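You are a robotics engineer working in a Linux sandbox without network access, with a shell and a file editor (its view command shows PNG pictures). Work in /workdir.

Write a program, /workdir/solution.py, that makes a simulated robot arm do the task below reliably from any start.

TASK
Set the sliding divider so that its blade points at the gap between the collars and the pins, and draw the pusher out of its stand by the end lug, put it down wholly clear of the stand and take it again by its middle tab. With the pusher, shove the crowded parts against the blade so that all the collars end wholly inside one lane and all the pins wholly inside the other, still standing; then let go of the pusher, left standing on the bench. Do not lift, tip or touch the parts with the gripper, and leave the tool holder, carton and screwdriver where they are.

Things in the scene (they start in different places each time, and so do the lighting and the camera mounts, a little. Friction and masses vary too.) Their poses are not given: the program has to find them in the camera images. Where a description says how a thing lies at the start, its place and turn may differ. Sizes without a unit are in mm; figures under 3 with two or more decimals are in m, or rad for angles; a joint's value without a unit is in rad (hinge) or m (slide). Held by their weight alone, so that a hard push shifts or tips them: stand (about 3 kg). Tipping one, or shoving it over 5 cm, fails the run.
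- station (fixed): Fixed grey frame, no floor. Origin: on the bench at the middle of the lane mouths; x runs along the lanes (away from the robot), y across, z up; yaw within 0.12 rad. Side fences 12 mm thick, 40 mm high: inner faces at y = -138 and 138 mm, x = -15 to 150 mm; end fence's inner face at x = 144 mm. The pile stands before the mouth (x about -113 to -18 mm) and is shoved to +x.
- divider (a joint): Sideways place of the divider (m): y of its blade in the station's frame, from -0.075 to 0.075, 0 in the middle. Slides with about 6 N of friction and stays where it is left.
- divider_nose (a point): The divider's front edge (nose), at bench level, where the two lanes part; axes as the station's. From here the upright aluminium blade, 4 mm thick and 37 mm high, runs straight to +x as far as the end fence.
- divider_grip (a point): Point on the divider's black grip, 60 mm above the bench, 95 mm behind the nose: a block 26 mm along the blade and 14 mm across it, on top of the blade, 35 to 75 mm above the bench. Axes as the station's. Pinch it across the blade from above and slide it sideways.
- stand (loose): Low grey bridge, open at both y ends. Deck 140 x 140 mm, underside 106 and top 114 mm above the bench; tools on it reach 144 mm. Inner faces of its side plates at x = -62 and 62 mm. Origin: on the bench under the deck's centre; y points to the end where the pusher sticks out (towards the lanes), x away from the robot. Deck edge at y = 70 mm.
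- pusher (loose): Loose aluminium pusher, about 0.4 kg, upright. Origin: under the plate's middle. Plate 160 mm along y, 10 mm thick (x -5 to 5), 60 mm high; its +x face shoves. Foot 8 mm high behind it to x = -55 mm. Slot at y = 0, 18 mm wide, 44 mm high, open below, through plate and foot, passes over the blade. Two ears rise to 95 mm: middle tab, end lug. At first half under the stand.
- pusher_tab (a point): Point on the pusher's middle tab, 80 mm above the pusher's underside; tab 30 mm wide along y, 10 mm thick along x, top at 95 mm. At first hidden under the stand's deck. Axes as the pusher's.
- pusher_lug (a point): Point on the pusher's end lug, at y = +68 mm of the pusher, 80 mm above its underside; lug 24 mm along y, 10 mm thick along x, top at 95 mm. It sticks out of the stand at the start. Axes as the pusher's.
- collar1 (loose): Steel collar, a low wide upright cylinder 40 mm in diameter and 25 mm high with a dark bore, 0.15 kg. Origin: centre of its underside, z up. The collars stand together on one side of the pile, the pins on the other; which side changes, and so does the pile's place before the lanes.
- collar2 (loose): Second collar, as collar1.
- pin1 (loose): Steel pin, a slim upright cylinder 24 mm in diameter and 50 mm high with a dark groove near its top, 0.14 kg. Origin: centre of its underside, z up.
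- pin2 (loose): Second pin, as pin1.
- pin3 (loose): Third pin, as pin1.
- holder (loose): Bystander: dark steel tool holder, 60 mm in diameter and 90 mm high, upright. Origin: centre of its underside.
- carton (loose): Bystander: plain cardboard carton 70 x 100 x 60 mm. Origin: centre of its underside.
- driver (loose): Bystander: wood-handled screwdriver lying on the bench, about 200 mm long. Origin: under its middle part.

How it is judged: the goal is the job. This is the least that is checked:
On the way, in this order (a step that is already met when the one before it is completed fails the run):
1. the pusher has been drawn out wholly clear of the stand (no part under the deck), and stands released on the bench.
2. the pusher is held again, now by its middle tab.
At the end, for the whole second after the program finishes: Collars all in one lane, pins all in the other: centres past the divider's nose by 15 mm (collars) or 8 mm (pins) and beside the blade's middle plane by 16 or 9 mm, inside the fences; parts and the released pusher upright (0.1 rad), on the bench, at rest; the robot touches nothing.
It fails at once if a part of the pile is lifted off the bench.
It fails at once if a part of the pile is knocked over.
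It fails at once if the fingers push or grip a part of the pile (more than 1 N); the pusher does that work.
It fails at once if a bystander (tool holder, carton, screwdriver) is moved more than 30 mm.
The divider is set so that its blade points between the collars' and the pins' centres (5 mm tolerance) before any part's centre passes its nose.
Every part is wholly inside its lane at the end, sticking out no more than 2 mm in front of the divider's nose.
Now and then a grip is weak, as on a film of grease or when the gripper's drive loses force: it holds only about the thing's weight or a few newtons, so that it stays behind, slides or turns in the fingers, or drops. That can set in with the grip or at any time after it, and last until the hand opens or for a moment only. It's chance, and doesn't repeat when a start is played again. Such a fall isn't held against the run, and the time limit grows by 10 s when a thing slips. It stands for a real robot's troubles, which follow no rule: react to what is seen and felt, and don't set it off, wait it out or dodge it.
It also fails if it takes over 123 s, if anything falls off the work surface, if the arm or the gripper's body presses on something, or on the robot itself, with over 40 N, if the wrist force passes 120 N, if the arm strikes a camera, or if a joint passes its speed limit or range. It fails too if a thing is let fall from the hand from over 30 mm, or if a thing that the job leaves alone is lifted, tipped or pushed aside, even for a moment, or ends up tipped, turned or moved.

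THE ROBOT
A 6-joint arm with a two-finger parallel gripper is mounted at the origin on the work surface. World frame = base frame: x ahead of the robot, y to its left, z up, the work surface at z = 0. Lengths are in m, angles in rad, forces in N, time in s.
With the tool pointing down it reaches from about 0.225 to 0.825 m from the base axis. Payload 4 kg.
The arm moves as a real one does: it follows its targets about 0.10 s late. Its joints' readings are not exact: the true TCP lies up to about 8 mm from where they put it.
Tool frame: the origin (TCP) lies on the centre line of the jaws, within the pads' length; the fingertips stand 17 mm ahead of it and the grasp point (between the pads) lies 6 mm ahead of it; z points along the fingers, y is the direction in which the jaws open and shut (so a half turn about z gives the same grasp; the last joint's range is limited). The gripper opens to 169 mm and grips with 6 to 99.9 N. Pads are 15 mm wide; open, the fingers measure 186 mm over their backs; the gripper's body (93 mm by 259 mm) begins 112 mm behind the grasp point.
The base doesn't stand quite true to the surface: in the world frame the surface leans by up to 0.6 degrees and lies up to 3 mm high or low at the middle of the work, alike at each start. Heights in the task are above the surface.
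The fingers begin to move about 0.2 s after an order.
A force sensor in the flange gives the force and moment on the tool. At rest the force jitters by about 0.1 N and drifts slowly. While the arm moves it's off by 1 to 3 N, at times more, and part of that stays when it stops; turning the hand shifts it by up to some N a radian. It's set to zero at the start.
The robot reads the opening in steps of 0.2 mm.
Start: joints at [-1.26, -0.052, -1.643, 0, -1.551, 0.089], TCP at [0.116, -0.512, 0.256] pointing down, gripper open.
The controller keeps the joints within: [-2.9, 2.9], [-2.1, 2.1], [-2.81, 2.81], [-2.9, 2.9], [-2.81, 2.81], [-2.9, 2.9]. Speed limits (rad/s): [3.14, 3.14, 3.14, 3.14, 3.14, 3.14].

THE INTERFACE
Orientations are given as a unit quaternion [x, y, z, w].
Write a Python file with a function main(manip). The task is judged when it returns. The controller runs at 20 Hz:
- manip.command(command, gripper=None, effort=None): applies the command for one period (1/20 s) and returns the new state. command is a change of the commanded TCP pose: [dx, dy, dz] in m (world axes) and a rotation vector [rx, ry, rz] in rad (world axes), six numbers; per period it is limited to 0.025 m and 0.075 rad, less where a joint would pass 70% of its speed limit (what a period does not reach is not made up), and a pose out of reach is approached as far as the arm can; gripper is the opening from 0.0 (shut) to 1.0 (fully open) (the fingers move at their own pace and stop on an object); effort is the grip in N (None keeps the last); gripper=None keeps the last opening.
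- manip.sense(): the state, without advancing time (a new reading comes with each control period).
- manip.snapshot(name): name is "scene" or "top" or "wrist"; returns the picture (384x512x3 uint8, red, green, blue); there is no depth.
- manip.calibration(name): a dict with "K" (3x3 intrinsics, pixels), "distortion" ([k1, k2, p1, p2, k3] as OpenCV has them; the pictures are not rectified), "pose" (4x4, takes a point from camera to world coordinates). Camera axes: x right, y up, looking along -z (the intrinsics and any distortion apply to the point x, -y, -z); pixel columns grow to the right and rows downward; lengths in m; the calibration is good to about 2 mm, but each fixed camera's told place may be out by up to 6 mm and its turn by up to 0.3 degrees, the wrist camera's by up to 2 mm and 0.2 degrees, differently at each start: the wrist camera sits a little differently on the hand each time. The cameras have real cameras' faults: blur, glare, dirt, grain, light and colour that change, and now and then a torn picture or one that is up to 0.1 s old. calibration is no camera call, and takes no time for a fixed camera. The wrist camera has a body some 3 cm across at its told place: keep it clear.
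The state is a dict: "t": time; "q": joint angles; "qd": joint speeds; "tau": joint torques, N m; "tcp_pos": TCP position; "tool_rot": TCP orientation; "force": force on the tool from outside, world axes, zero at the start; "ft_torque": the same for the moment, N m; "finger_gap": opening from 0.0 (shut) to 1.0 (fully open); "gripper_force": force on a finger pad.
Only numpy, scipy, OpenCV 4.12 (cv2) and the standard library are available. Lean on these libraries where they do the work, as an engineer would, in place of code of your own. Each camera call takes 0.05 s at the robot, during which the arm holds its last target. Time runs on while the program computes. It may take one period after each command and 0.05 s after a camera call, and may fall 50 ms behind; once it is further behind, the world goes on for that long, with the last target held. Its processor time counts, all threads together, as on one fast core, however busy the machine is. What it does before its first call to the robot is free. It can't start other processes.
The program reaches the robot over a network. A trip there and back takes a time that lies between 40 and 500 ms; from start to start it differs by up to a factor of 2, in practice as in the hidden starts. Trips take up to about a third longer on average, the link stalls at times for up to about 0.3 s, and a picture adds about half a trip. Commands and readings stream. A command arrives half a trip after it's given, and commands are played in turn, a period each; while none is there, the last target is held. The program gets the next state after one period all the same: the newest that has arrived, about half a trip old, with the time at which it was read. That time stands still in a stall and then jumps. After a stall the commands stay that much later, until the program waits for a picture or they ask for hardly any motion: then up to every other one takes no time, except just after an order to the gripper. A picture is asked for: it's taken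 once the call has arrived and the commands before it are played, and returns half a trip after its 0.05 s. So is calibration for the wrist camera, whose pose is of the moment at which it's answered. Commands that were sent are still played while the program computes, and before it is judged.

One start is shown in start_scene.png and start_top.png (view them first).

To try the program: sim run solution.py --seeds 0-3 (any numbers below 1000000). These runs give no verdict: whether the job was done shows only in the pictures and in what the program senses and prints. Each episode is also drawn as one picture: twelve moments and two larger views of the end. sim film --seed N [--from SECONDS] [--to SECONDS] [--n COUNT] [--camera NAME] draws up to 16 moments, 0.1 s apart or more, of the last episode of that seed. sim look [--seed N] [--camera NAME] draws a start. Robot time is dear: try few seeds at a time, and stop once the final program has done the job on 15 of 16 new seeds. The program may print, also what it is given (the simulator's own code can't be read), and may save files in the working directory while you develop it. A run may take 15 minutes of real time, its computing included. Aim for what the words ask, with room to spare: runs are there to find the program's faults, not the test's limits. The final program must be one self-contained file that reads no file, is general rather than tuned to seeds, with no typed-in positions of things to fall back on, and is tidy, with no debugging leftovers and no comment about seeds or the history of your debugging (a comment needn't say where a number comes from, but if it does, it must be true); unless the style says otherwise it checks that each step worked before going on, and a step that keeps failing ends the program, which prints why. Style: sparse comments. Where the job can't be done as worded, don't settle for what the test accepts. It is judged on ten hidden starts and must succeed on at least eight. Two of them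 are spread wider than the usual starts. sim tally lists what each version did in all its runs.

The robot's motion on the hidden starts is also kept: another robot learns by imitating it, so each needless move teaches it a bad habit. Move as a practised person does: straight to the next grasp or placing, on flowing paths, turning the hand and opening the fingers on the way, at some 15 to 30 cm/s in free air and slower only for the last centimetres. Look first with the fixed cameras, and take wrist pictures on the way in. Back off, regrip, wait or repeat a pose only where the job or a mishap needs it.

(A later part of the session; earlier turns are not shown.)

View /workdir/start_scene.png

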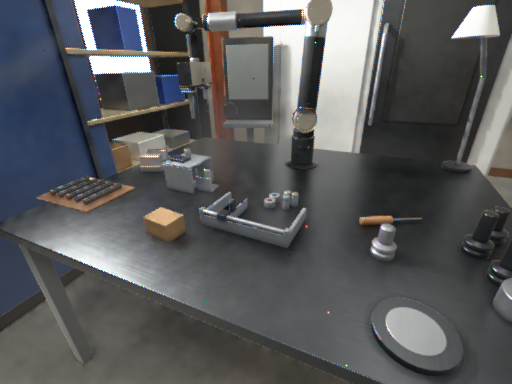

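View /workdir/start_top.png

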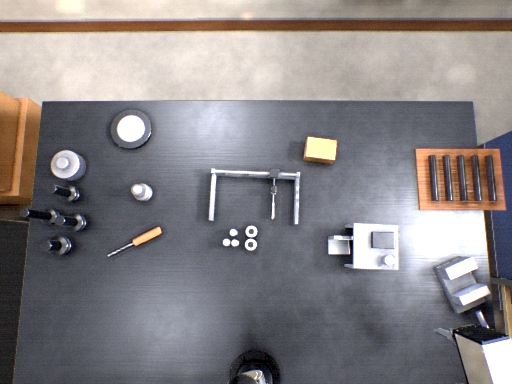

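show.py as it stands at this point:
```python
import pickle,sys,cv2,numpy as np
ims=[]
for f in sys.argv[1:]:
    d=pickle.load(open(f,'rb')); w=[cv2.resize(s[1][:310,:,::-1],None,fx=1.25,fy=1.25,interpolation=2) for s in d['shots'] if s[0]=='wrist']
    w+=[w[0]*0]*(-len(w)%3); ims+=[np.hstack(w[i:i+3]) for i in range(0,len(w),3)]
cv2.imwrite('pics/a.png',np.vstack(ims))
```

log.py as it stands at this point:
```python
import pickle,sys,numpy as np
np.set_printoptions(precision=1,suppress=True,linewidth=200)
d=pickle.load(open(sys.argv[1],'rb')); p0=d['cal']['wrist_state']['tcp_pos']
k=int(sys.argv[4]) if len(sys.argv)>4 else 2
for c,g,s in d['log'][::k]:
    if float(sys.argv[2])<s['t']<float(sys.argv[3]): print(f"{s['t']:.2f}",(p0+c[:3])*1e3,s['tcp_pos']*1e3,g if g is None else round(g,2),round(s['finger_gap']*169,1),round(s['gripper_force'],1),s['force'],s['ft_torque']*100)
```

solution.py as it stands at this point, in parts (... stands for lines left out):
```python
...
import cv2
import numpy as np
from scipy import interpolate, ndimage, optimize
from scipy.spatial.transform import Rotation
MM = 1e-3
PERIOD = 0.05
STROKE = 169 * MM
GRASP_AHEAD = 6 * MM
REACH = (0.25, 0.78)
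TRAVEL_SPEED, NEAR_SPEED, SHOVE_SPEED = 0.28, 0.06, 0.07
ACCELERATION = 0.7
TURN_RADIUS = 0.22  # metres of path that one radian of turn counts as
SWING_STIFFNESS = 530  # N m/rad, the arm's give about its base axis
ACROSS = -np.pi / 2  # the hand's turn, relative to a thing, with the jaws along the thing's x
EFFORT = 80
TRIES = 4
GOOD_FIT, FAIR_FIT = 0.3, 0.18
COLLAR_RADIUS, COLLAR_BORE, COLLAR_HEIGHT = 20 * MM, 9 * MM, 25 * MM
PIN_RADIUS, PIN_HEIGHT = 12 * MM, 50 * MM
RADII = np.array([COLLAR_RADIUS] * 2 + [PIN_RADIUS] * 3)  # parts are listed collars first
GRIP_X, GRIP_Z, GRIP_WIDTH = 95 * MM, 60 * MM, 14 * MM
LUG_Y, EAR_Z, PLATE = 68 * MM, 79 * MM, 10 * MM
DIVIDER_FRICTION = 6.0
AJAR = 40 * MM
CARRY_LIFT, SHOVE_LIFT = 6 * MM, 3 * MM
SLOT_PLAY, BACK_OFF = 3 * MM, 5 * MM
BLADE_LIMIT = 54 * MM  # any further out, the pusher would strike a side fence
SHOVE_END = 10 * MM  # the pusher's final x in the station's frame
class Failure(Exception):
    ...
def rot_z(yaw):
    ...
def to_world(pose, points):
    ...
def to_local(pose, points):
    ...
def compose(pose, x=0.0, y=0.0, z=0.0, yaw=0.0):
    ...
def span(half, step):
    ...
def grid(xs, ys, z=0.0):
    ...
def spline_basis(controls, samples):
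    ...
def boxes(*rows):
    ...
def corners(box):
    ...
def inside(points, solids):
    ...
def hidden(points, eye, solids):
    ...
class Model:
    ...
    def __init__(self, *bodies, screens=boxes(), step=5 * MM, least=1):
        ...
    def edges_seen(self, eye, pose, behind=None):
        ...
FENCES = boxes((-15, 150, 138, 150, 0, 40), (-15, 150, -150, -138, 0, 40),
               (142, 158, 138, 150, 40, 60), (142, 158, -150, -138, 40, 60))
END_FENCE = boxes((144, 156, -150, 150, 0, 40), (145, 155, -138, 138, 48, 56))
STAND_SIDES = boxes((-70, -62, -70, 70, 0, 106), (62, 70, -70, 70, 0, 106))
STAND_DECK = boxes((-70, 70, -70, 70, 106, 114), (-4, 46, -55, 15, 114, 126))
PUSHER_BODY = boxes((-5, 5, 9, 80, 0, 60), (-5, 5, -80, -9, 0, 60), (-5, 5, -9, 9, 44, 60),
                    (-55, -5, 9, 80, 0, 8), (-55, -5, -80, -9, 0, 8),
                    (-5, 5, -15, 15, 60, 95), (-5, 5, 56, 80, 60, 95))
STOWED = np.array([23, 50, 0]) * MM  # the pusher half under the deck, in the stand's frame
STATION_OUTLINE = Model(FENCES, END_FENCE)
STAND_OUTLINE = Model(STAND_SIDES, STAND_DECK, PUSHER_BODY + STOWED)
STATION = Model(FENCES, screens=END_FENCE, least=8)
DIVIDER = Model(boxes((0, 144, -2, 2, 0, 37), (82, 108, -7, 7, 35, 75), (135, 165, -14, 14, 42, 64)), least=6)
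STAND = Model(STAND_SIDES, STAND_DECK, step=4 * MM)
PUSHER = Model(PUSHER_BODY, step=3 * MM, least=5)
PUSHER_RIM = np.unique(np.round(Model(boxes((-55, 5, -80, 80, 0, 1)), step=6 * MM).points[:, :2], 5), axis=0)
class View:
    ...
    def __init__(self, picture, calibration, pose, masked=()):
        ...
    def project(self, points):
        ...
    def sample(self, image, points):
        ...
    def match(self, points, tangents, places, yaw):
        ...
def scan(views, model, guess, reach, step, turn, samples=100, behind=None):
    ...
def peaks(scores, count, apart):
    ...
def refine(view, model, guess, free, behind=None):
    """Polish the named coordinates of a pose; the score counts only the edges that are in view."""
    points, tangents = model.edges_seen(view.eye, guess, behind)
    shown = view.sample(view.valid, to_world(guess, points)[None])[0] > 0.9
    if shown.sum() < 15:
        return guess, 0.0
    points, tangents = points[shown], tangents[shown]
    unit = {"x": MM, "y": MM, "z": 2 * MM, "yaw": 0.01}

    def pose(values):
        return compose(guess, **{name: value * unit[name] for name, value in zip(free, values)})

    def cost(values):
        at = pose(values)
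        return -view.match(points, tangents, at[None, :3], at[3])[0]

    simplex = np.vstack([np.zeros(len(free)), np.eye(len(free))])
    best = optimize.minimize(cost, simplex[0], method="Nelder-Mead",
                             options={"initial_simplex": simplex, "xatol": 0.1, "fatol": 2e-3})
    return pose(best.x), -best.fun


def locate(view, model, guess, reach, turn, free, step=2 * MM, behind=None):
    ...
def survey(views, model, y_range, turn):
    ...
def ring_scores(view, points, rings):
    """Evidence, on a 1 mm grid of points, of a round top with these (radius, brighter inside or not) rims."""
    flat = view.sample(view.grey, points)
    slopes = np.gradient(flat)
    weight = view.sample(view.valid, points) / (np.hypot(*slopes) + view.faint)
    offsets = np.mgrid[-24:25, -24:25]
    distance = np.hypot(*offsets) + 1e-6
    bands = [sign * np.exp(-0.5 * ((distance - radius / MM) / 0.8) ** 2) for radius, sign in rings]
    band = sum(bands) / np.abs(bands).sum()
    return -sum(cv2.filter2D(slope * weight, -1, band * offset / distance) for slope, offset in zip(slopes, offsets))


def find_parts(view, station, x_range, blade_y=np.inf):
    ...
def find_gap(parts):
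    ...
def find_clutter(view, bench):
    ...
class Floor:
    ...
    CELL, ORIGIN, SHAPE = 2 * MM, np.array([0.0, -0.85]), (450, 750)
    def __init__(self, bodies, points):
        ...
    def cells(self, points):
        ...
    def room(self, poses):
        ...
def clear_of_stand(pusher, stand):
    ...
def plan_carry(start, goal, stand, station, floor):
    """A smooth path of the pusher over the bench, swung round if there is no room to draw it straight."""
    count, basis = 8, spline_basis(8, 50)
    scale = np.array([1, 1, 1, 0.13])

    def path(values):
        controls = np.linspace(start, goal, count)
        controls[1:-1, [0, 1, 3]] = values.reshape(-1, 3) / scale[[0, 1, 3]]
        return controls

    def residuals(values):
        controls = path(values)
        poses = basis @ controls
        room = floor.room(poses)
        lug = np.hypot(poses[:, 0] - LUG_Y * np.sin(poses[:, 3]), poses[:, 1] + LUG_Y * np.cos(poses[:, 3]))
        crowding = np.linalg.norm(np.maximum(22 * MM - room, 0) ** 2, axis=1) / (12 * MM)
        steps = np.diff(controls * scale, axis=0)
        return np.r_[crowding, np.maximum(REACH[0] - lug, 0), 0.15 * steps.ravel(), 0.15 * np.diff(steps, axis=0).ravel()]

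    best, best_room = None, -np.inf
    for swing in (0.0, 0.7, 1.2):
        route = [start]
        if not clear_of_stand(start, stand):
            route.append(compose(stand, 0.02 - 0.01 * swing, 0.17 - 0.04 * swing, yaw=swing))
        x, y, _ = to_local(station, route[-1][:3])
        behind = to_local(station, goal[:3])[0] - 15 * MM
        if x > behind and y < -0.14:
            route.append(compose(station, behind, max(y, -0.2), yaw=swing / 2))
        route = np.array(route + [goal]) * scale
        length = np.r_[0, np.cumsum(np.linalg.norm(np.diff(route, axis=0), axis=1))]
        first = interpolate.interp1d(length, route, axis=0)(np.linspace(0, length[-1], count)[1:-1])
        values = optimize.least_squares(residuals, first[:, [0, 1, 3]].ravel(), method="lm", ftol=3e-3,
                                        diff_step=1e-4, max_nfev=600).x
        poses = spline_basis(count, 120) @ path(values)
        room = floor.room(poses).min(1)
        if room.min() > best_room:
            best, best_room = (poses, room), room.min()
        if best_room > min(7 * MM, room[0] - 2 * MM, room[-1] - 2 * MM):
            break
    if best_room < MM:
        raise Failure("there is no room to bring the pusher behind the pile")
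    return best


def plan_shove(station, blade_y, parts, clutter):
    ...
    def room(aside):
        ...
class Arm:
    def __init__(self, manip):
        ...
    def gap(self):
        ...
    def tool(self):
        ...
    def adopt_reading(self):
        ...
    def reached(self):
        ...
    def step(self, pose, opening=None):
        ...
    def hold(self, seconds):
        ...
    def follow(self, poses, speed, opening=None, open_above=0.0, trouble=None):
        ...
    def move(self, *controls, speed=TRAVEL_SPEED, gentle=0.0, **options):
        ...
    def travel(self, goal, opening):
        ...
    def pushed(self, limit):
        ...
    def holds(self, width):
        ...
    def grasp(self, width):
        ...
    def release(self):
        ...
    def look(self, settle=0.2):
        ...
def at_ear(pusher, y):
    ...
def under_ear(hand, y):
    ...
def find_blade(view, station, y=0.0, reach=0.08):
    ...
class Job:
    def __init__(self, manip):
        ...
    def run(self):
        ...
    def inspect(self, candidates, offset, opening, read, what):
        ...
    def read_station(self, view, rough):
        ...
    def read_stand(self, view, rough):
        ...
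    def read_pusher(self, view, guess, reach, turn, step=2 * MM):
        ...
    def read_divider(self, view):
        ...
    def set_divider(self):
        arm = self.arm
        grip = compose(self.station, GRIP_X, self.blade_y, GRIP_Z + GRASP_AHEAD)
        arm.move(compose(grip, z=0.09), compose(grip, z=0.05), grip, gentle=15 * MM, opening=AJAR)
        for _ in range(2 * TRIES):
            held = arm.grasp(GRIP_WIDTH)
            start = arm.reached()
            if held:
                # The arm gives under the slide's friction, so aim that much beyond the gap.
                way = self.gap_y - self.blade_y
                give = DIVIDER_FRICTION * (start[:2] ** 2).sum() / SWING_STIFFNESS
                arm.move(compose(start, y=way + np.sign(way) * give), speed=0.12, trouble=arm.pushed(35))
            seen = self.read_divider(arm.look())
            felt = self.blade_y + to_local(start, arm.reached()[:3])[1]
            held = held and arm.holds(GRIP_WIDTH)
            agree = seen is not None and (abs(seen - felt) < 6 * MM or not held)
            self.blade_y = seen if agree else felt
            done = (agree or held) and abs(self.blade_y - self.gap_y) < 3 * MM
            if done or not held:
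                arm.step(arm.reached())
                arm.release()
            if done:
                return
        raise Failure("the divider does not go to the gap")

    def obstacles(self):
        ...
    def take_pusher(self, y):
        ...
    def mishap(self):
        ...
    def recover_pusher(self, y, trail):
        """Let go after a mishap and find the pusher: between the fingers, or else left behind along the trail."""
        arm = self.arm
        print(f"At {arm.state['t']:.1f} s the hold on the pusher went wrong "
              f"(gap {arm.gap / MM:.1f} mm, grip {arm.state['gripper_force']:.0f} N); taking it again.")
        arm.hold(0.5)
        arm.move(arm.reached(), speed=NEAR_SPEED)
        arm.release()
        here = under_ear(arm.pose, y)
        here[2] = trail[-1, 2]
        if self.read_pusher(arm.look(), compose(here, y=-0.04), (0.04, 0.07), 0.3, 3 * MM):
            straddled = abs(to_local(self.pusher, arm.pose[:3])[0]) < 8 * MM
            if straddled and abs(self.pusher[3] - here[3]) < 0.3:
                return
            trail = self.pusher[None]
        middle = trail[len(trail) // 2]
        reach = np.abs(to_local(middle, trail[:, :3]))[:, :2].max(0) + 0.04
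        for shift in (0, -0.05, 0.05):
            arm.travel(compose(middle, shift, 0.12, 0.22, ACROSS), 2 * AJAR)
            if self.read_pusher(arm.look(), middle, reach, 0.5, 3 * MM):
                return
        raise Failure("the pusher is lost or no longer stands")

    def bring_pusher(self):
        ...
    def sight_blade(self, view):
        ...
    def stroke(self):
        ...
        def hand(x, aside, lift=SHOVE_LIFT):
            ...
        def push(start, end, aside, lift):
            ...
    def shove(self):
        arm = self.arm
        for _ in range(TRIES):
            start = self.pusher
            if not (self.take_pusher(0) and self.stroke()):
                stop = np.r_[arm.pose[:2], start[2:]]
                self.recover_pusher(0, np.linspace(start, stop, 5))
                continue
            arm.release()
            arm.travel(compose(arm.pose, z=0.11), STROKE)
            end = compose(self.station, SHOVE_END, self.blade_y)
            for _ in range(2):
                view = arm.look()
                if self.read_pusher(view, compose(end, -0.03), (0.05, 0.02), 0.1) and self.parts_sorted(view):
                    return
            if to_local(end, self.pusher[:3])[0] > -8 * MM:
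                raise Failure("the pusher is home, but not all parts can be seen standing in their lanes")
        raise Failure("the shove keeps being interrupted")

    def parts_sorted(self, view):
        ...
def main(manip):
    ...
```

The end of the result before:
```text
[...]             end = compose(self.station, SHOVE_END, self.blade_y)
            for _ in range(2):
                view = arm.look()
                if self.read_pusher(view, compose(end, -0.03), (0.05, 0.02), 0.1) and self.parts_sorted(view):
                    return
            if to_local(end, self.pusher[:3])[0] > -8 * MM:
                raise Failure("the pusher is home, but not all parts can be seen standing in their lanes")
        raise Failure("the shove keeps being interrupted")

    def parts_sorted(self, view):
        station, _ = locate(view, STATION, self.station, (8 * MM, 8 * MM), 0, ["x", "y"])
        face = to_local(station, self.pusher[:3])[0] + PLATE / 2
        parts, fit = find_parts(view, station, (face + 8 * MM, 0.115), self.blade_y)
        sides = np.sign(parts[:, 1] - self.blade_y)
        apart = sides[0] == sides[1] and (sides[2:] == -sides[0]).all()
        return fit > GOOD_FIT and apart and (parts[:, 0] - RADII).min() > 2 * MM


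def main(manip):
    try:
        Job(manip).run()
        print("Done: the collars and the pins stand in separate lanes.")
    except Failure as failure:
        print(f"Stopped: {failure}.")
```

```bash
cd /workdir; python3 - <<'E'
s=open('solution.py').read()
def rep(a,b):
    global s
    assert s.count(a)==1,a
    s=s.replace(a,b)
rep("shown.sum() < 15","shown.sum() < 30")
rep("    if best_room < MM:","    if best_room < min(MM, room[0] - 2 * MM):")
rep('''            if straddled and abs(self.pusher[3] - here[3]) < 0.3:
                return
            trail = self.pusher[None]
''','''            on_trail = np.linalg.norm(trail[:, :2] - self.pusher[:2], axis=1).min() < 10 * MM
            if straddled and on_trail and abs(self.pusher[3] - here[3]) < 0.3:
                return
''')
rep("np.linspace(start, stop, 5)","np.linspace(start, stop, 30)")
rep('''        lug = np.hypot(poses[:, 0] - LUG_Y * np.sin(poses[:, 3]), poses[:, 1] + LUG_Y * np.cos(poses[:, 3]))
''','''        x, y, _, yaw = poses.T
        lug_radius = np.hypot(x - LUG_Y * np.sin(yaw), y + LUG_Y * np.cos(yaw))
''')
rep('''        return np.r_[crowding, np.maximum(REACH[0] - lug, 0), 0.15 * steps.ravel(), 0.15 * np.diff(steps, axis=0).ravel()]
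''','''        roughness = 0.15 * np.vstack([steps, np.diff(steps, axis=0)])
        return np.r_[crowding, np.maximum(REACH[0] - lug_radius, 0), roughness.ravel()]
''')
rep("these (radius, brighter inside or not) rims.","rims of (radius, +1 if brighter inside else -1).")
open('solution.py','w').write(s)
E
awk 'length>120{print FILENAME": "FNR}' solution.py; sed -n '/^def plan_carry/,/def step/p' solution.py
cat > slip_tail.py <<'E'

_cmd = Rec.command
PLAN = {1: 6, 2: 1, 3: 25, 5: 28}   # grasp number: periods after the grip at which the force drops
def command(s, c, gripper=None, effort=None):
    d = s.__dict__
    if gripper is not None:
        if gripper == 0 and d.get('last', 1) != 0: s.n = d.get('n', 0) + 1; s.k = None
        s.last = gripper
    if d.get('last') == 0:
        if gripper is None and s.k is None: s.k = 0
        if s.k is not None and s.n in PLAN:
            s.k += 1
            if s.k == PLAN[s.n]: print('EMULATED WEAK', s.n)
            if s.k >= PLAN[s.n]: effort = 6
    return _cmd(s, c, gripper, effort)
Rec.command = command
_rp = Job.read_pusher
def rp(self, view, guess, *a):
    ok = _rp(self, view, guess, *a); print('pusher', ok, self.pusher); return ok
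Job.read_pusher = rp
E
cat solution.py rec_tail.py slip_tail.py > dev2.py; sim run dev2.py --seeds 20-21
```

```text
def plan_carry(start, goal, stand, station, floor):
    """A smooth path of the pusher over the bench, swung round if there is no room to draw it straight."""
    count, basis = 8, spline_basis(8, 50)
    scale = np.array([1, 1, 1, 0.13])

    def path(values):
        controls = np.linspace(start, goal, count)
        controls[1:-1, [0, 1, 3]] = values.reshape(-1, 3) / scale[[0, 1, 3]]
        return controls

    def residuals(values):
        controls = path(values)
        poses = basis @ controls
        room = floor.room(poses)
        x, y, _, yaw = poses.T
        lug_radius = np.hypot(x - LUG_Y * np.sin(yaw), y + LUG_Y * np.cos(yaw))
        crowding = np.linalg.norm(np.maximum(22 * MM - room, 0) ** 2, axis=1) / (12 * MM)
        steps = np.diff(controls * scale, axis=0)
        roughness = 0.15 * np.vstack([steps, np.diff(steps, axis=0)])
        return np.r_[crowding, np.maximum(REACH[0] - lug_radius, 0), roughness.ravel()]

    best, best_room = None, -np.inf
    for swing in (0.0, 0.7, 1.2):
        route = [start]
        if not clear_of_stand(start, stand):
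            route.append(compose(stand, 0.02 - 0.01 * swing, 0.17 - 0.04 * swing, yaw=swing))
        x, y, _ = to_local(station, route[-1][:3])
        behind = to_local(station, goal[:3])[0] - 15 * MM
        if x > behind and y < -0.14:
            route.append(compose(station, behind, max(y, -0.2), yaw=swing / 2))
        route = np.array(route + [goal]) * scale
        length = np.r_[0, np.cumsum(np.linalg.norm(np.diff(route, axis=0), axis=1))]
        first = interpolate.interp1d(length, route, axis=0)(np.linspace(0, length[-1], count)[1:-1])
        values = optimize.least_squares(residuals, first[:, [0, 1, 3]].ravel(), method="lm", ftol=3e-3,
                                        diff_step=1e-4, max_nfev=600).x
        poses = spline_basis(count, 120) @ path(values)
        room = floor.room(poses).min(1)
        if room.min() > best_room:
            best, best_room = (poses, room), room.min()
        if best_room > min(7 * MM, room[0] - 2 * MM, room[-1] - 2 * MM):
            break
    if best_room < min(MM, room[0] - 2 * MM):
        raise Failure("there is no room to bring the pusher behind the pile")
    return best


def plan_shove(station, blade_y, parts, clutter):
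    """The pusher's x behind the pile, how far aside it keeps to miss an obstacle, and the x where it lines up."""
    floor = Floor([to_world(station, corners(fence)) for fence in FENCES], clutter)
    touch = parts[:, 0] - RADII - PLATE / 2
    xs = np.arange(touch.min() - 14 * MM, SHOVE_END, 2 * MM)

    def room(aside):
        line = to_world(station, grid(xs, np.array([blade_y + aside]))[:, 0])
        return np.minimum(floor.room(np.c_[line, np.full(len(xs), station[3])]).min(1), 9 * MM)

    options = []
    for aside in span(54 * MM, SLOT_PLAY):
        in_line = np.clip(aside, -SLOT_PLAY, SLOT_PLAY)
        shifted, ahead = room(aside), np.minimum.accumulate(room(in_line)[::-1])[::-1]
        back = np.argmax(ahead[xs < -20 * MM])
        join_x = xs[back] + BACK_OFF
        off_slot = np.abs(parts[:, 1] - blade_y - aside)
        badly_met = (off_slot > 72 * MM) | ((RADII == PIN_RADIUS) & (off_slot < 10 * MM))
        if aside != in_line and (badly_met & (touch < join_x + 2 * MM)).any():
            continue
        for start in range(5):
            least = min(shifted[start:max(start, back) + 3].min(), ahead[max(start, back)])
            options.append((least - 0.1 * abs(aside) - 0.2 * xs[start], least, xs[start], aside, join_x))
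    _, least, *plan = max(options)
    if least < -2 * MM:
        raise Failure("the pusher cannot get into the lanes without striking a bystander or a fence")
    return plan


# ---------------------------------------------------------------- the arm

class Arm:
    def __init__(self, manip):
        self.manip = manip
        self.lens = manip.calibration("wrist")
        self.state = manip.sense()
        self.mount = np.linalg.inv(self.tool()) @ self.lens["pose"]
        self.adopt_reading()

    @property
    def gap(self):
        return self.state["finger_gap"] * STROKE

    def tool(self):
        frame = np.eye(4)
        frame[:3, :3] = Rotation.from_quat(self.state["tool_rot"]).as_matrix()
        frame[:3, 3] = self.state["tcp_pos"]
        return frame

    def adopt_reading(self):
        tool = self.tool()
        self.pose = np.append(tool[:3, 3], np.arctan2(tool[1, 0], tool[0, 0]))
        self.rotation = Rotation.from_matrix(tool[:3, :3])

    def reached(self):
        """The commanded pose, moved sideways to where the arm really is."""
        return np.r_[self.state["tcp_pos"][:2], self.pose[2:]]

    def step(self, pose, opening=None):
seed 20: ran (38.11 s, 1.43 s of it while the program computed)
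  peaks (forces smoothed over 0.04 s; joint_speed as a share of its limit): {'wrist_N': 10.33, 'joint_speed': 0.44}
  printed:
    [7.9] EMULATED WEAK 1
    [12.2] pusher True [ 0.6545 -0.2934  0.0015 -0.0659]
    [14.2] EMULATED WEAK 2
    [14.4] At 14.4 s the hold on the pusher went wrong (gap 10.0 mm, grip 6 N); taking it again.
    [16.2] pusher True [ 0.6516 -0.2794  0.0016  0.0659]
    [18.7] EMULATED WEAK 3
    [18.9] At 18.9 s the hold on the pusher went wrong (gap 10.0 mm, grip 6 N); taking it again.
    [20.6] pusher True [ 0.6249 -0.232   0.002   0.7104]
    [28.1] pusher True [ 0.3972 -0.0129  0.0042  0.028 ]
    [30.9] EMULATED WEAK 5
    [31.2] At 31.2 s the hold on the pusher went wrong (gap 10.0 mm, grip 5 N); taking it again.
    [33.0] pusher True [ 0.5082 -0.0121  0.0042  0.004 ]
    [36.6] pusher True [ 0.5356 -0.0106  0.0042  0.0122]
    [36.6] Done: the collars and the pins stand in separate lanes.
    runs/28004_86_181.pkl
seed 21: ran (34.36 s, 1.07 s of it while the program computed)
  peaks (forces smoothed over 0.04 s; joint_speed as a share of its limit): {'wrist_N': 13.39, 'joint_speed': 0.45}
  printed:
    [8.2] EMULATED WEAK 1
    [12.8] pusher True [ 0.5657 -0.3399  0.0027 -0.0772]
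    [14.6] EMULATED WEAK 2
    [14.9] At 14.9 s the hold on the pusher went wrong (gap 10.0 mm, grip 6 N); taking it again.
    [16.6] pusher True [ 0.5644 -0.3288  0.0027  0.0227]
    [18.8] EMULATED WEAK 3
    [19.1] At 19.1 s the hold on the pusher went wrong (gap 10.0 mm, grip 5 N); taking it again.
    [20.8] pusher True [ 0.4697 -0.145   0.0031  0.3524]
    [24.6] pusher True [ 0.3859  0.0706  0.0037 -0.0821]
    [27.3] EMULATED WEAK 5
    [27.6] At 27.6 s the hold on the pusher went wrong (gap 10.0 mm, grip 6 N); taking it again.
    [29.4] pusher True [ 0.4924  0.0647  0.0037 -0.0787]
    [32.9] pusher True [ 0.5206  0.0586  0.0037 -0.1041]
    [32.9] Done: the collars and the pins stand in separate lanes.
    runs/27990_63_833.pkl
seed 20 drawn, picture: /workdir/pics/film_28_20.png
seed 21 drawn, picture: /workdir/pics/film_28_21.png
2 run
```

```bash
cd /workdir; sim run solution.py --seeds 1000-1007 | grep -v printed | sed 's/peaks (.*limit)://'
```

```text
seed 1000: ran (27.49 s, 0.83 s of it while the program computed)
   {'wrist_N': 13.39, 'joint_speed': 0.44}
    Done: the collars and the pins stand in separate lanes.
seed 1001: ran (27.71 s, 0.7 s of it while the program computed)
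   {'wrist_N': 9.41, 'joint_speed': 0.43}
    Done: the collars and the pins stand in separate lanes.
seed 1002: ran (26.19 s, 0.76 s of it while the program computed)
   {'wrist_N': 12.99, 'joint_speed': 0.44}
    Done: the collars and the pins stand in separate lanes.
seed 1003: ran (26.57 s, 0.88 s of it while the program computed)
   {'wrist_N': 13.03, 'joint_speed': 0.41}
    Done: the collars and the pins stand in separate lanes.
seed 1004: ran (26.71 s, 0.55 s of it while the program computed)
   {'wrist_N': 12.57, 'joint_speed': 0.43}
    Done: the collars and the pins stand in separate lanes.
seed 1005: ran (17.18 s, 0.65 s of it while the program computed)
   {'wrist_N': 11.49, 'joint_speed': 0.44}
    Stopped: the divider does not go to the gap.
seed 1006: ran (27.04 s, 0.65 s of it while the program computed)
   {'wrist_N': 11.98, 'joint_speed': 0.44}
    Done: the collars and the pins stand in separate lanes.
seed 1007: ran (25.8 s, 0.69 s of it while the program computed)
   {'wrist_N': 10.03, 'joint_speed': 0.44}
    Done: the collars and the pins stand in separate lanes.
seed 1000 drawn, picture: /workdir/pics/film_36_1000.png
seed 1001 drawn, picture: /workdir/pics/film_36_1001.png
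seed 1002 drawn, picture: /workdir/pics/film_36_1002.png
seed 1003 drawn, picture: /workdir/pics/film_36_1003.png
seed 1004 drawn, picture: /workdir/pics/film_36_1004.png
seed 1005 drawn, picture: /workdir/pics/film_36_1005.png
seed 1006 drawn, picture: /workdir/pics/film_36_1006.png
seed 1007 drawn, picture: /workdir/pics/film_36_1007.png
8 run
```

```bash
cd /workdir; mv runs/* old; cat > extra.py <<'E'

_rd = Job.read_divider
def rd(self, view):
    y = _rd(self, view); print('divider', y, self.blade_y, self.gap_y, self.arm.gap, self.arm.state['gripper_force'], self.arm.state['force'], self.arm.pose[:3] - self.arm.state['tcp_pos']); return y
Job.read_divider = rd
E
cat solution.py rec_tail.py extra.py > dev.py; sim run dev.py --seeds 1005; python3 show.py runs/*; python3 log.py runs/* 8 14 2
```

View /workdir/pics/film_36_1005.png

```text
seed 1005: ran (17.07 s, 0.58 s of it while the program computed)
  peaks (forces smoothed over 0.04 s; joint_speed as a share of its limit): {'wrist_N': 11.61, 'joint_speed': 0.44}
  printed:
    [10.3] divider -0.0078 -0.0588 -0.0034 0.0137 80.5025 [-2.7226 -7.5169  8.3253] [-0.0006  0.0094 -0.0002]
    [11.1] divider -0.0072 -0.0078 -0.0034 0.0137 80.509 [-3.907  -7.7617  8.4574] [-0.0004  0.0095 -0.0002]
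    [11.8] divider -0.0072 -0.0072 -0.0034 0.0137 80.5093 [-3.7577 -7.6139  8.2647] [-0.0004  0.0095 -0.0002]
    [12.6] divider -0.0071 -0.0072 -0.0034 0.0137 80.5094 [-3.7294 -7.531   8.131 ] [-0.0004  0.0095 -0.0002]
    [13.3] divider -0.0071 -0.0071 -0.0034 0.0137 80.5091 [-3.622  -7.601   8.1006] [-0.0004  0.0094 -0.0002]
    [14.1] divider -0.0073 -0.0071 -0.0034 0.0137 80.5092 [-3.9297 -7.591   8.3345] [-0.0004  0.0094 -0.0002]
    [14.9] divider -0.0072 -0.0073 -0.0034 0.0137 80.5092 [-3.824  -7.4778  8.3274] [-0.0004  0.0096 -0.0002]
    [15.6] divider -0.0072 -0.0072 -0.0034 0.0137 80.5093 [-3.7633 -7.6674  8.488 ] [-0.0004  0.0095 -0.0002]
    [15.6] Stopped: the divider does not go to the gap.
    runs/28144_25_259.pkl
seed 1005 drawn, picture: /workdir/pics/film_37_1005.png
1 run
8.08 [678.2 159.4  75.6] [674.5 163.7 126.2] 0.24 40.1 0.0 [-0.6 -1.3 -0.6] [11.5 -5.2 -2.4]
8.18 [678.2 159.4  70.5] [677.7 158.9 109.7] 0.24 40.1 0.0 [ 1.2 -3.4 -0.9] [ 0.2 -4.6 -1.7]
8.28 [678.2 159.4  69.4] [678.6 157.8  95.4] 0.0 40.1 0.0 [-0.6 -1.7 -1.7] [11.  -5.9 -4.2]
8.39 [678.2 159.4  69.4] [678.4 157.9  85.4] 0.0 40.1 0.0 [ 0.7 -1.1 -1.1] [12.4  0.2 -3. ]
8.48 [678.2 159.4  69.4] [678.4 158.1  79.7] 0.0 40.1 0.0 [ 0.8 -1.4  0.5] [11.4 -0.1 -1.9]
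8.59 [678.2 159.4  69.4] [678.1 158.6  73.6] 0.0 40.1 0.0 [-0.7 -2.  -0.8] [12.2 -3.7 -4.9]
8.70 [678.2 159.4  69.4] [677.7 159.1  71. ] 0.0 40.1 0.0 [-0.3 -1.2 -0.7] [11.4 -0.6 -2.4]
8.78 [678.2 159.4  69.4] [677.7 159.6  71. ] 0.0 39.6 0.0 [ 0.1 -2.  -0.5] [12.  -3.5 -3.5]
8.88 [678.2 159.4  69.4] [677.6 160.3  71. ] 0.0 22.4 0.0 [-0.2 -0.8 -0.3] [18.  -2.7 -3.8]
9.00 [678.2 160.2  69.4] [677.6 159.9  71. ] None 13.7 80.0 [ 0.  -1.4 -0.4] [17.4  1.  -2.1]
9.09 [678.  166.9  69.4] [677.6 159.9  71. ] None 13.7 80.0 [-0.1 -1.1  0.1] [26.1  3.4 -1.9]
9.19 [677.6 178.4  69.4] [677.7 159.9  71. ] None 13.7 80.0 [-0.2 -1.2  0.2] [21.4  3.  -1.3]
9.29 [677.1 190.1  69.4] [677.6 159.9  71. ] None 13.7 80.0 [-0.5 -0.4  0.8] [44.6  7.6 -0.8]
9.40 [676.7 201.8  69.4] [677.6 159.9  70.9] None 13.7 80.0 [ 0.  -2.   4.5] [ 2.8 -2.4  6. ]
9.50 [676.3 213.3  69.4] [677.6 160.   70.9] None 13.7 80.2 [ 0.6 -5.7  4.9] [-25.3 -18.9  22.6]
9.57 [676.1 220.   69.4] [677.5 163.3  70.9] None 13.7 80.5 [ -1.8 -10.6   8.5] [-91.6  27.7  23.9]
9.65 [676.1 220.8  69.4] [677.2 172.1  70.9] None 13.7 80.5 [-1.7 -9.2  9.3] [-81.2  36.7  26. ]
9.79 [676.1 220.8  69.4] [676.7 188.3  71. ] None 13.7 80.5 [-2.5 -8.5 10.1] [-82.4  48.3  26. ]
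10.33 [676.2 221.2  69.4] [675.9 211.4  71. ] None 13.7 80.5 [-2.8 -7.6  8. ] [-33.9  61.7  21.5]
10.46 [676.3 221.5  69.4] [675.9 211.4  71. ] None 13.7 80.5 [-2.7 -7.6  8.1] [-34.   61.4  21.9]
10.57 [676.3 221.5  69.4] [675.9 211.4  71.1] None 13.7 80.5 [-2.8 -7.8  8.1] [-34.1  61.6  21.8]
11.16 [676.3 221.5  69.4] [675.9 212.   71. ] None 13.7 80.5 [-3.7 -7.7  8.4] [-37.9  75.6  22.1]
11.25 [676.3 221.5  69.4] [675.9 212.   71. ] None 13.7 80.5 [-4.  -7.7  8.4] [-38.   76.   21.7]
11.34 [676.3 221.5  69.4] [675.9 211.9  71. ] None 13.7 80.5 [-3.7 -7.5  8.3] [-37.8  75.2  22. ]
11.95 [676.3 221.5  69.4] [675.9 211.9  71. ] None 13.7 80.5 [-3.9 -7.5  8.3] [-38.4  75.9  22.7]
12.02 [676.3 221.5  69.4] [675.9 212.   71. ] None 13.7 80.5 [-3.8 -7.6  8.2] [-38.5  76.6  21.9]
12.65 [676.4 221.4  69.4] [675.9 212.   71. ] None 13.7 80.5 [-3.9 -7.6  8.1] [-38.5  76.8  22.1]
12.75 [676.4 221.4  69.4] [675.9 212.   71. ] None 13.7 80.5 [-3.8 -7.7  8.2] [-38.4  77.   22.2]
12.85 [676.4 221.4  69.4] [675.9 212.   71. ] None 13.7 80.5 [-3.9 -7.5  8.2] [-38.4  76.7  22.1]
13.46 [676.4 221.5  69.4] [675.9 212.   71. ] None 13.7 80.5 [-3.9 -7.7  8.1] [-38.3  76.4  21.7]
13.55 [676.4 221.5  69.4] [675.9 212.   71. ] None 13.7 80.5 [-3.6 -7.6  8. ] [-38.3  76.3  22. ]
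```

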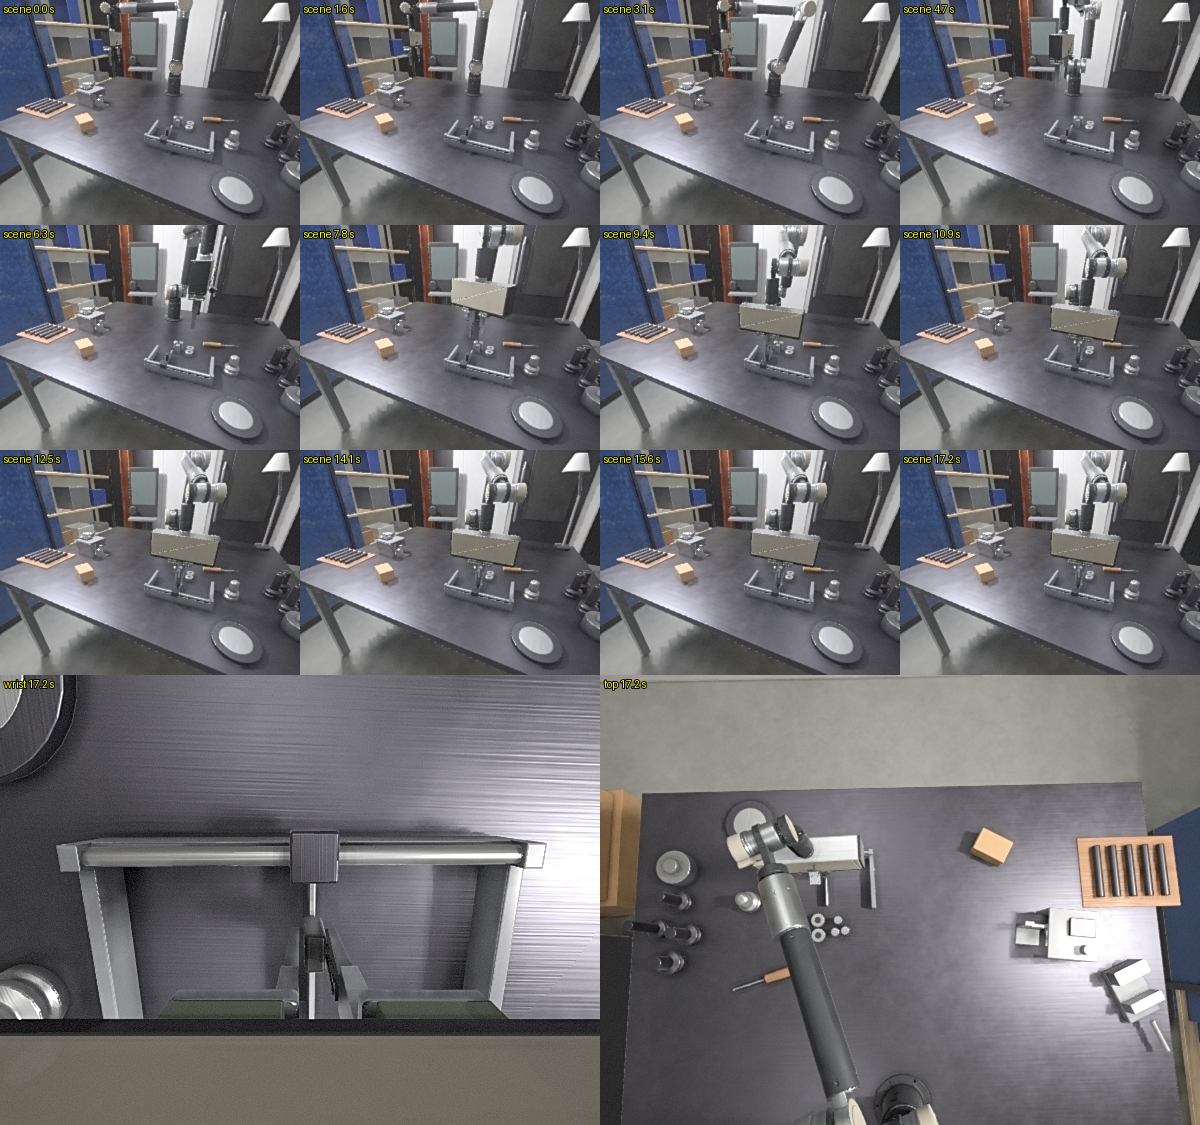

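```bash
cd /workdir; python3 - <<'E'
s=open('solution.py').read()
def rep(a,b):
    global s
    assert s.count(a)==1,a
    s=s.replace(a,b)
rep('''        for _ in range(2 * TRIES):
            held = arm.grasp(GRIP_WIDTH)
''','''        # The arm gives under the slide's friction, so aim beyond the gap: by an estimate first, then as measured.
        give = DIVIDER_FRICTION * (grip[:2] ** 2).sum() / SWING_STIFFNESS
        for _ in range(2 * TRIES):
            held = arm.grasp(GRIP_WIDTH)
''')
rep('''                # The arm gives under the slide's friction, so aim that much beyond the gap.
''','')
rep('''                give = DIVIDER_FRICTION * (start[:2] ** 2).sum() / SWING_STIFFNESS
''','')
rep('''                arm.release()
            if done:
                return
''','''                arm.release()
            else:
                give = abs(to_local(arm.reached(), arm.pose[:3])[1])
            if done:
                return
''')
open('solution.py','w').write(s)
E
sed -n '/def set_divider/,/def obstacles/p' solution.py; rm runs/*; cat solution.py rec_tail.py extra.py > dev.py; sim run dev.py --seeds 1005;  python3 log.py runs/* 16 29 4
```

```text
    def set_divider(self):
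        arm = self.arm
        grip = compose(self.station, GRIP_X, self.blade_y, GRIP_Z + GRASP_AHEAD)
        arm.move(compose(grip, z=0.09), compose(grip, z=0.05), grip, gentle=15 * MM, opening=AJAR)
        # The arm gives under the slide's friction, so aim beyond the gap: by an estimate first, then as measured.
        give = DIVIDER_FRICTION * (grip[:2] ** 2).sum() / SWING_STIFFNESS
        for _ in range(2 * TRIES):
            held = arm.grasp(GRIP_WIDTH)
            start = arm.reached()
            if held:
                way = self.gap_y - self.blade_y
                arm.move(compose(start, y=way + np.sign(way) * give), speed=0.12, trouble=arm.pushed(35))
            seen = self.read_divider(arm.look())
            felt = self.blade_y + to_local(start, arm.reached()[:3])[1]
            held = held and arm.holds(GRIP_WIDTH)
            agree = seen is not None and (abs(seen - felt) < 6 * MM or not held)
            self.blade_y = seen if agree else felt
            done = (agree or held) and abs(self.blade_y - self.gap_y) < 3 * MM
            if done or not held:
                arm.step(arm.reached())
                arm.release()
            else:
                give = abs(to_local(arm.reached(), arm.pose[:3])[1])
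            if done:
                return
        raise Failure("the divider does not go to the gap")

    def obstacles(self):
seed 1005: ran (30.06 s, 0.8 s of it while the program computed)
  peaks (forces smoothed over 0.04 s; joint_speed as a share of its limit): {'wrist_N': 11.61, 'joint_speed': 0.44}
  printed:
    [10.3] divider -0.0078 -0.0588 -0.0034 0.0137 80.5025 [-2.7269 -7.5203  8.3167] [-0.0006  0.0094 -0.0002]
    [11.2] divider -0.0034 -0.0078 -0.0034 0.0137 80.4966 [-3.9925 -7.285   8.6079] [-0.0004  0.0094 -0.0002]
    [28.6] Done: the collars and the pins stand in separate lanes.
    runs/28208_2_259.pkl
seed 1005 drawn, picture: /workdir/pics/film_38_1005.png
1 run
16.10 [ 504.  -352.4  175. ] [ 502.4 -321.9  219.4] 0.24 79.9 0.0 [0.5 1.  1. ] [-3.9  4.2 -0.4]
16.15 [ 504.6 -371.3  127.8] [ 502.4 -322.   218.8] 0.24 79.9 0.0 [1.2 0.5 1.1] [-0.1  4.8  0.7]
16.48 [ 504.8 -375.7  100.8] [ 503.2 -347.1  188.2] 0.24 40.6 0.0 [-0.6 -3.1 -1.6] [-35.2  24.7   1.1]
16.70 [ 504.8 -376.4   89. ] [ 505.3 -353.6  174.7] 0.24 40.1 0.0 [ 1.5 -0.5  1.2] [-6.7  4.6 -0.2]
16.87 [ 504.8 -376.4   85.7] [ 504.3 -371.1  134.8] 0.0 40.1 0.0 [-3.1 -2.2 -2.8] [-33.   15.4  -1.7]
17.09 [ 504.8 -376.4   85.7] [ 504.  -376.6  102.3] 0.0 40.1 0.0 [-0.4  0.  -0.2] [-4.   1.2 -0.6]
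17.29 [ 504.8 -376.4   85.7] [ 504.5 -377.    90.9] 0.0 40.1 0.0 [-0.5  0.3  0.2] [-3.8 -2.1 -1.6]
17.50 [ 504.8 -376.4   85.7] [ 504.4 -376.9   87.3] 0.0 40.1 0.0 [-0.8  0.9  0.3] [-4.5 -6.5 -3.8]
17.69 [ 504.8 -376.4   85.7] [ 504.4 -376.9   87.3] 0.0 9.5 80.0 [-0.8  0.7  0.5] [-2.6 -4.5 -2.9]
17.89 [ 504.1 -364.7   91.6] [ 504.4 -376.9   87.3] None 9.5 80.0 [-1.   0.8  0.3] [ 0.1 -5.7 -0.6]
18.10 [ 501.8 -330.4   91.9] [ 504.3 -376.9   87.2] None 9.5 80.0 [-0.7  0.8  3.3] [  4.6 -10.1  -0.8]
18.29 [ 499.3 -297.1   92. ] [ 502.9 -368.4   88.6] None 9.5 80.0 [ 0.6  0.5 -4.1] [20.5 -6.3  0.4]
18.50 [ 496.6 -266.3   92.2] [ 500.5 -337.6   91.8] None 9.5 80.0 [ 1.7  1.8 -2.6] [20.9 -2.4  0.3]
18.71 [ 492.8 -229.9   92.3] [ 499.8 -300.5   93.2] None 9.5 80.0 [-1.2  3.2 -4.3] [ 25.3 -16.1  -3.8]
18.89 [ 488.  -190.9   92.5] [ 497.3 -272.7   93.6] None 9.5 80.0 [-0.4  1.1 -2.9] [21.9 -7.  -0.2]
19.11 [ 482.7 -152.    92.6] [ 492.5 -237.3   93.7] None 9.5 80.0 [ 1.1  0.9 -4. ] [26.7 -7.2 -0.2]
19.29 [ 477.  -113.    92.8] [ 488.5 -201.4   94. ] None 9.5 80.0 [ 0.2  0.1 -4.2] [22.9 -9.7 -0.7]
19.50 [471. -74.  93.] [ 483.3 -160.7   94.2] None 9.5 80.0 [ 1.3  0.6 -2.9] [19.4 -4.8 -0.4]
19.68 [465.1 -35.   93.1] [ 478.8 -125.    94.4] None 9.5 80.0 [ 0.8  1.1 -2.7] [18.3 -9.8 -3.5]
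19.91 [459.3   4.1  93.3] [472.6 -80.9  94.6] None 9.5 80.0 [ 0.5  0.2 -2.5] [27.2 -3.2  1.6]
20.08 [454.1  43.2  93.4] [467.4 -46.6  94.8] None 9.5 80.0 [-0.2 -0.9 -2. ] [ 22.9 -10.3  -2.4]
20.30 [449.8  82.5  93.6] [461.2  -3.8  95. ] None 9.5 80.0 [-1.  -0.2 -2.9] [22.3 -5.7 -1.4]
20.50 [446.6 121.9  93.8] [455.8  35.5  95.2] None 9.5 80.0 [-1.7 -0.3 -3. ] [ 24.9 -10.2  -2. ]
20.70 [445.6 161.4  93.9] [450.6  74.7  95.2] None 9.5 80.0 [-0.4 -1.5 -4.5] [29.  -8.6  1.2]
20.90 [446.8 200.9  94.1] [445.2 113.4  94.3] None 9.5 80.0 [-0.2 -0.8 -2.7] [25.8 -3.8 -0.4]
21.10 [449.3 235.7  94.2] [443.1 152.5  94.6] None 9.5 80.0 [-0.6  0.1 -3.2] [25.3 -6.8 -1.8]
21.27 [452.  263.3  93.9] [443.7 186.9  94.8] None 9.5 80.0 [-0.7  0.1 -3. ] [26.5 -4.2  0. ]
21.50 [453.3 274.5  88.4] [446.3 228.   95.1] None 9.5 80.0 [-0.7 -1.3 -2.6] [31.6 -8.2 -1.2]
21.70 [453.3 274.5  88.4] [449.7 257.2  95.3] 0.24 9.5 80.0 [-0.5  1.1 -2.7] [46.3 -6.1 -1. ]
21.89 [453.3 274.5  88.4] [451.9 271.1  91. ] 0.24 9.5 80.0 [ 1.4  0.9 -4. ] [36.7 -2.9  1.4]
22.10 [453.3 274.5  88.4] [452.6 273.9  89.8] 0.24 14.9 0.0 [-0.2  0.3  0.8] [-3.9 -0.4 -2.9]
22.83 [453.4 267.7  88.4] [453.2 274.3  90.3] 0.24 40.1 0.0 [-0.4  1.   0. ] [-1.7 -3.7 -2.3]
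23.04 [453.7 240.8  88.4] [453.2 274.3  90.2] 0.24 40.1 0.0 [-0.4  0.9  0.3] [-1.5 -4.2 -3.1]
23.25 [454.1 213.9  88.4] [454.2 269.4  90.5] 0.24 40.1 0.0 [-0.2  2.4  0.1] [13.3 -3.4 -1.3]
23.43 [454.1 207.1  88.4] [453.7 247.   89.9] 0.0 40.1 0.0 [ 0.3  0.4 -0.5] [ 1.6 -2.  -1.3]
23.64 [454.1 207.1  88.4] [454.4 215.1  89.9] 0.0 40.1 0.0 [0.3 0.3 0.5] [-1.9 -2.  -1. ]
23.80 [454.1 207.1  88.4] [453.6 205.6  89.9] 0.0 40.1 0.0 [-0.1 -0.3  0.4] [-6.8 -5.3 -1.9]
24.05 [454.1 207.1  88.4] [454.7 206.6  89.9] 0.0 18.7 0.0 [-0.1  0.7  0.5] [ 4.6 -9.9 -1.9]
24.24 [457.7 210.2  91.2] [454.6 206.8  89.8] None 9.5 80.0 [-0.5 -0.1 -0.6] [ -0.  -15.2  -1.9]
24.41 [471.3 210.9  91.4] [454.6 206.8  89.8] None 9.5 80.0 [-0.6 -0.5 -0.6] [ -4.7 -17.1  -1.2]
24.64 [485.  211.4  91.4] [454.2 208.5  90.4] None 9.5 80.0 [-4.  -1.3 -2.1] [-19.8  27.6  -1.9]
24.85 [498.7 211.9  91.4] [468.9 212.3  92.1] None 9.5 80.0 [-0.5  0.3 -3.7] [ 8.7  9.9 -0.1]
25.05 [512.4 212.5  91.4] [481.9 211.4  92.2] None 9.5 80.0 [-1.8  0.3 -2.6] [ 1.7 19.  -0.1]
25.25 [526.  213.   91.3] [496.3 211.6  92.3] None 9.5 80.0 [-2.4  0.3 -3.4] [-2.2 41.3 -4. ]
25.45 [539.7 213.6  91. ] [510.8 212.   92.5] None 9.5 80.0 [-1.9 -0.8 -4.4] [ 2.5 33.2 -3. ]
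25.62 [553.4 214.1  90.7] [522.8 212.5  92.5] None 9.5 80.0 [-2.5  1.3 -3.4] [-0.  32.6 -3.9]
25.83 [567.1 214.6  90.1] [537.1 213.1  92.5] None 9.5 80.0 [-1.9  0.9 -4.2] [-1.7 34.9 -5.2]
26.04 [580.7 215.2  89.3] [551.4 213.6  92.1] None 9.5 80.0 [-2.2  0.4 -2.8] [-5.  38.9 -4.7]
26.21 [590.7 215.6  88.4] [562.8 214.1  91.7] None 9.5 80.0 [-2.6  0.9 -3.8] [-1.7 30.5 -4.6]
26.30 [590.7 215.6  88.4] [569.2 214.3  91.4] 0.24 9.5 80.0 [-1.6  0.5 -4.3] [-0.6 30.6 -2.9]
26.63 [590.7 215.6  88.4] [588.9 214.9  90.1] 0.24 9.5 80.0 [-0.3  0.7 -2.8] [ 1.7 21.5 -3.4]
26.80 [590.7 215.6  88.4] [590.  215.   90.1] 0.24 9.5 80.0 [-1.6  0.3 -1.7] [-1.7 39.1 -3.2]
27.04 [590.7 215.6  89.7] [591.6 215.6  90.5] None 34.6 0.0 [-0.6  1.1  0.1] [-3.2 -3.7 -2.8]
27.25 [590.7 215.6 109.9] [591.9 215.7  90.5] None 39.8 0.0 [-0.2  1.1  0.2] [-2.  -1.4 -2.1]
27.43 [590.7 215.6 156.3] [591.3 215.4  90.3] 1.0 40.1 0.0 [-0.2  0.8 -0.5] [ 0.8 -6.3 -1.8]
27.62 [590.7 215.6 190.7] [589.3 214.5  94.2] 1.0 40.1 0.0 [ 0.5 -0.5 -2. ] [3.3 0.7 0.7]
27.84 [590.7 215.6 198.4] [590.  214.8 133.3] None 40.1 0.0 [ 1.1  3.1 -0.2] [-1.   3.4  0.4]
```

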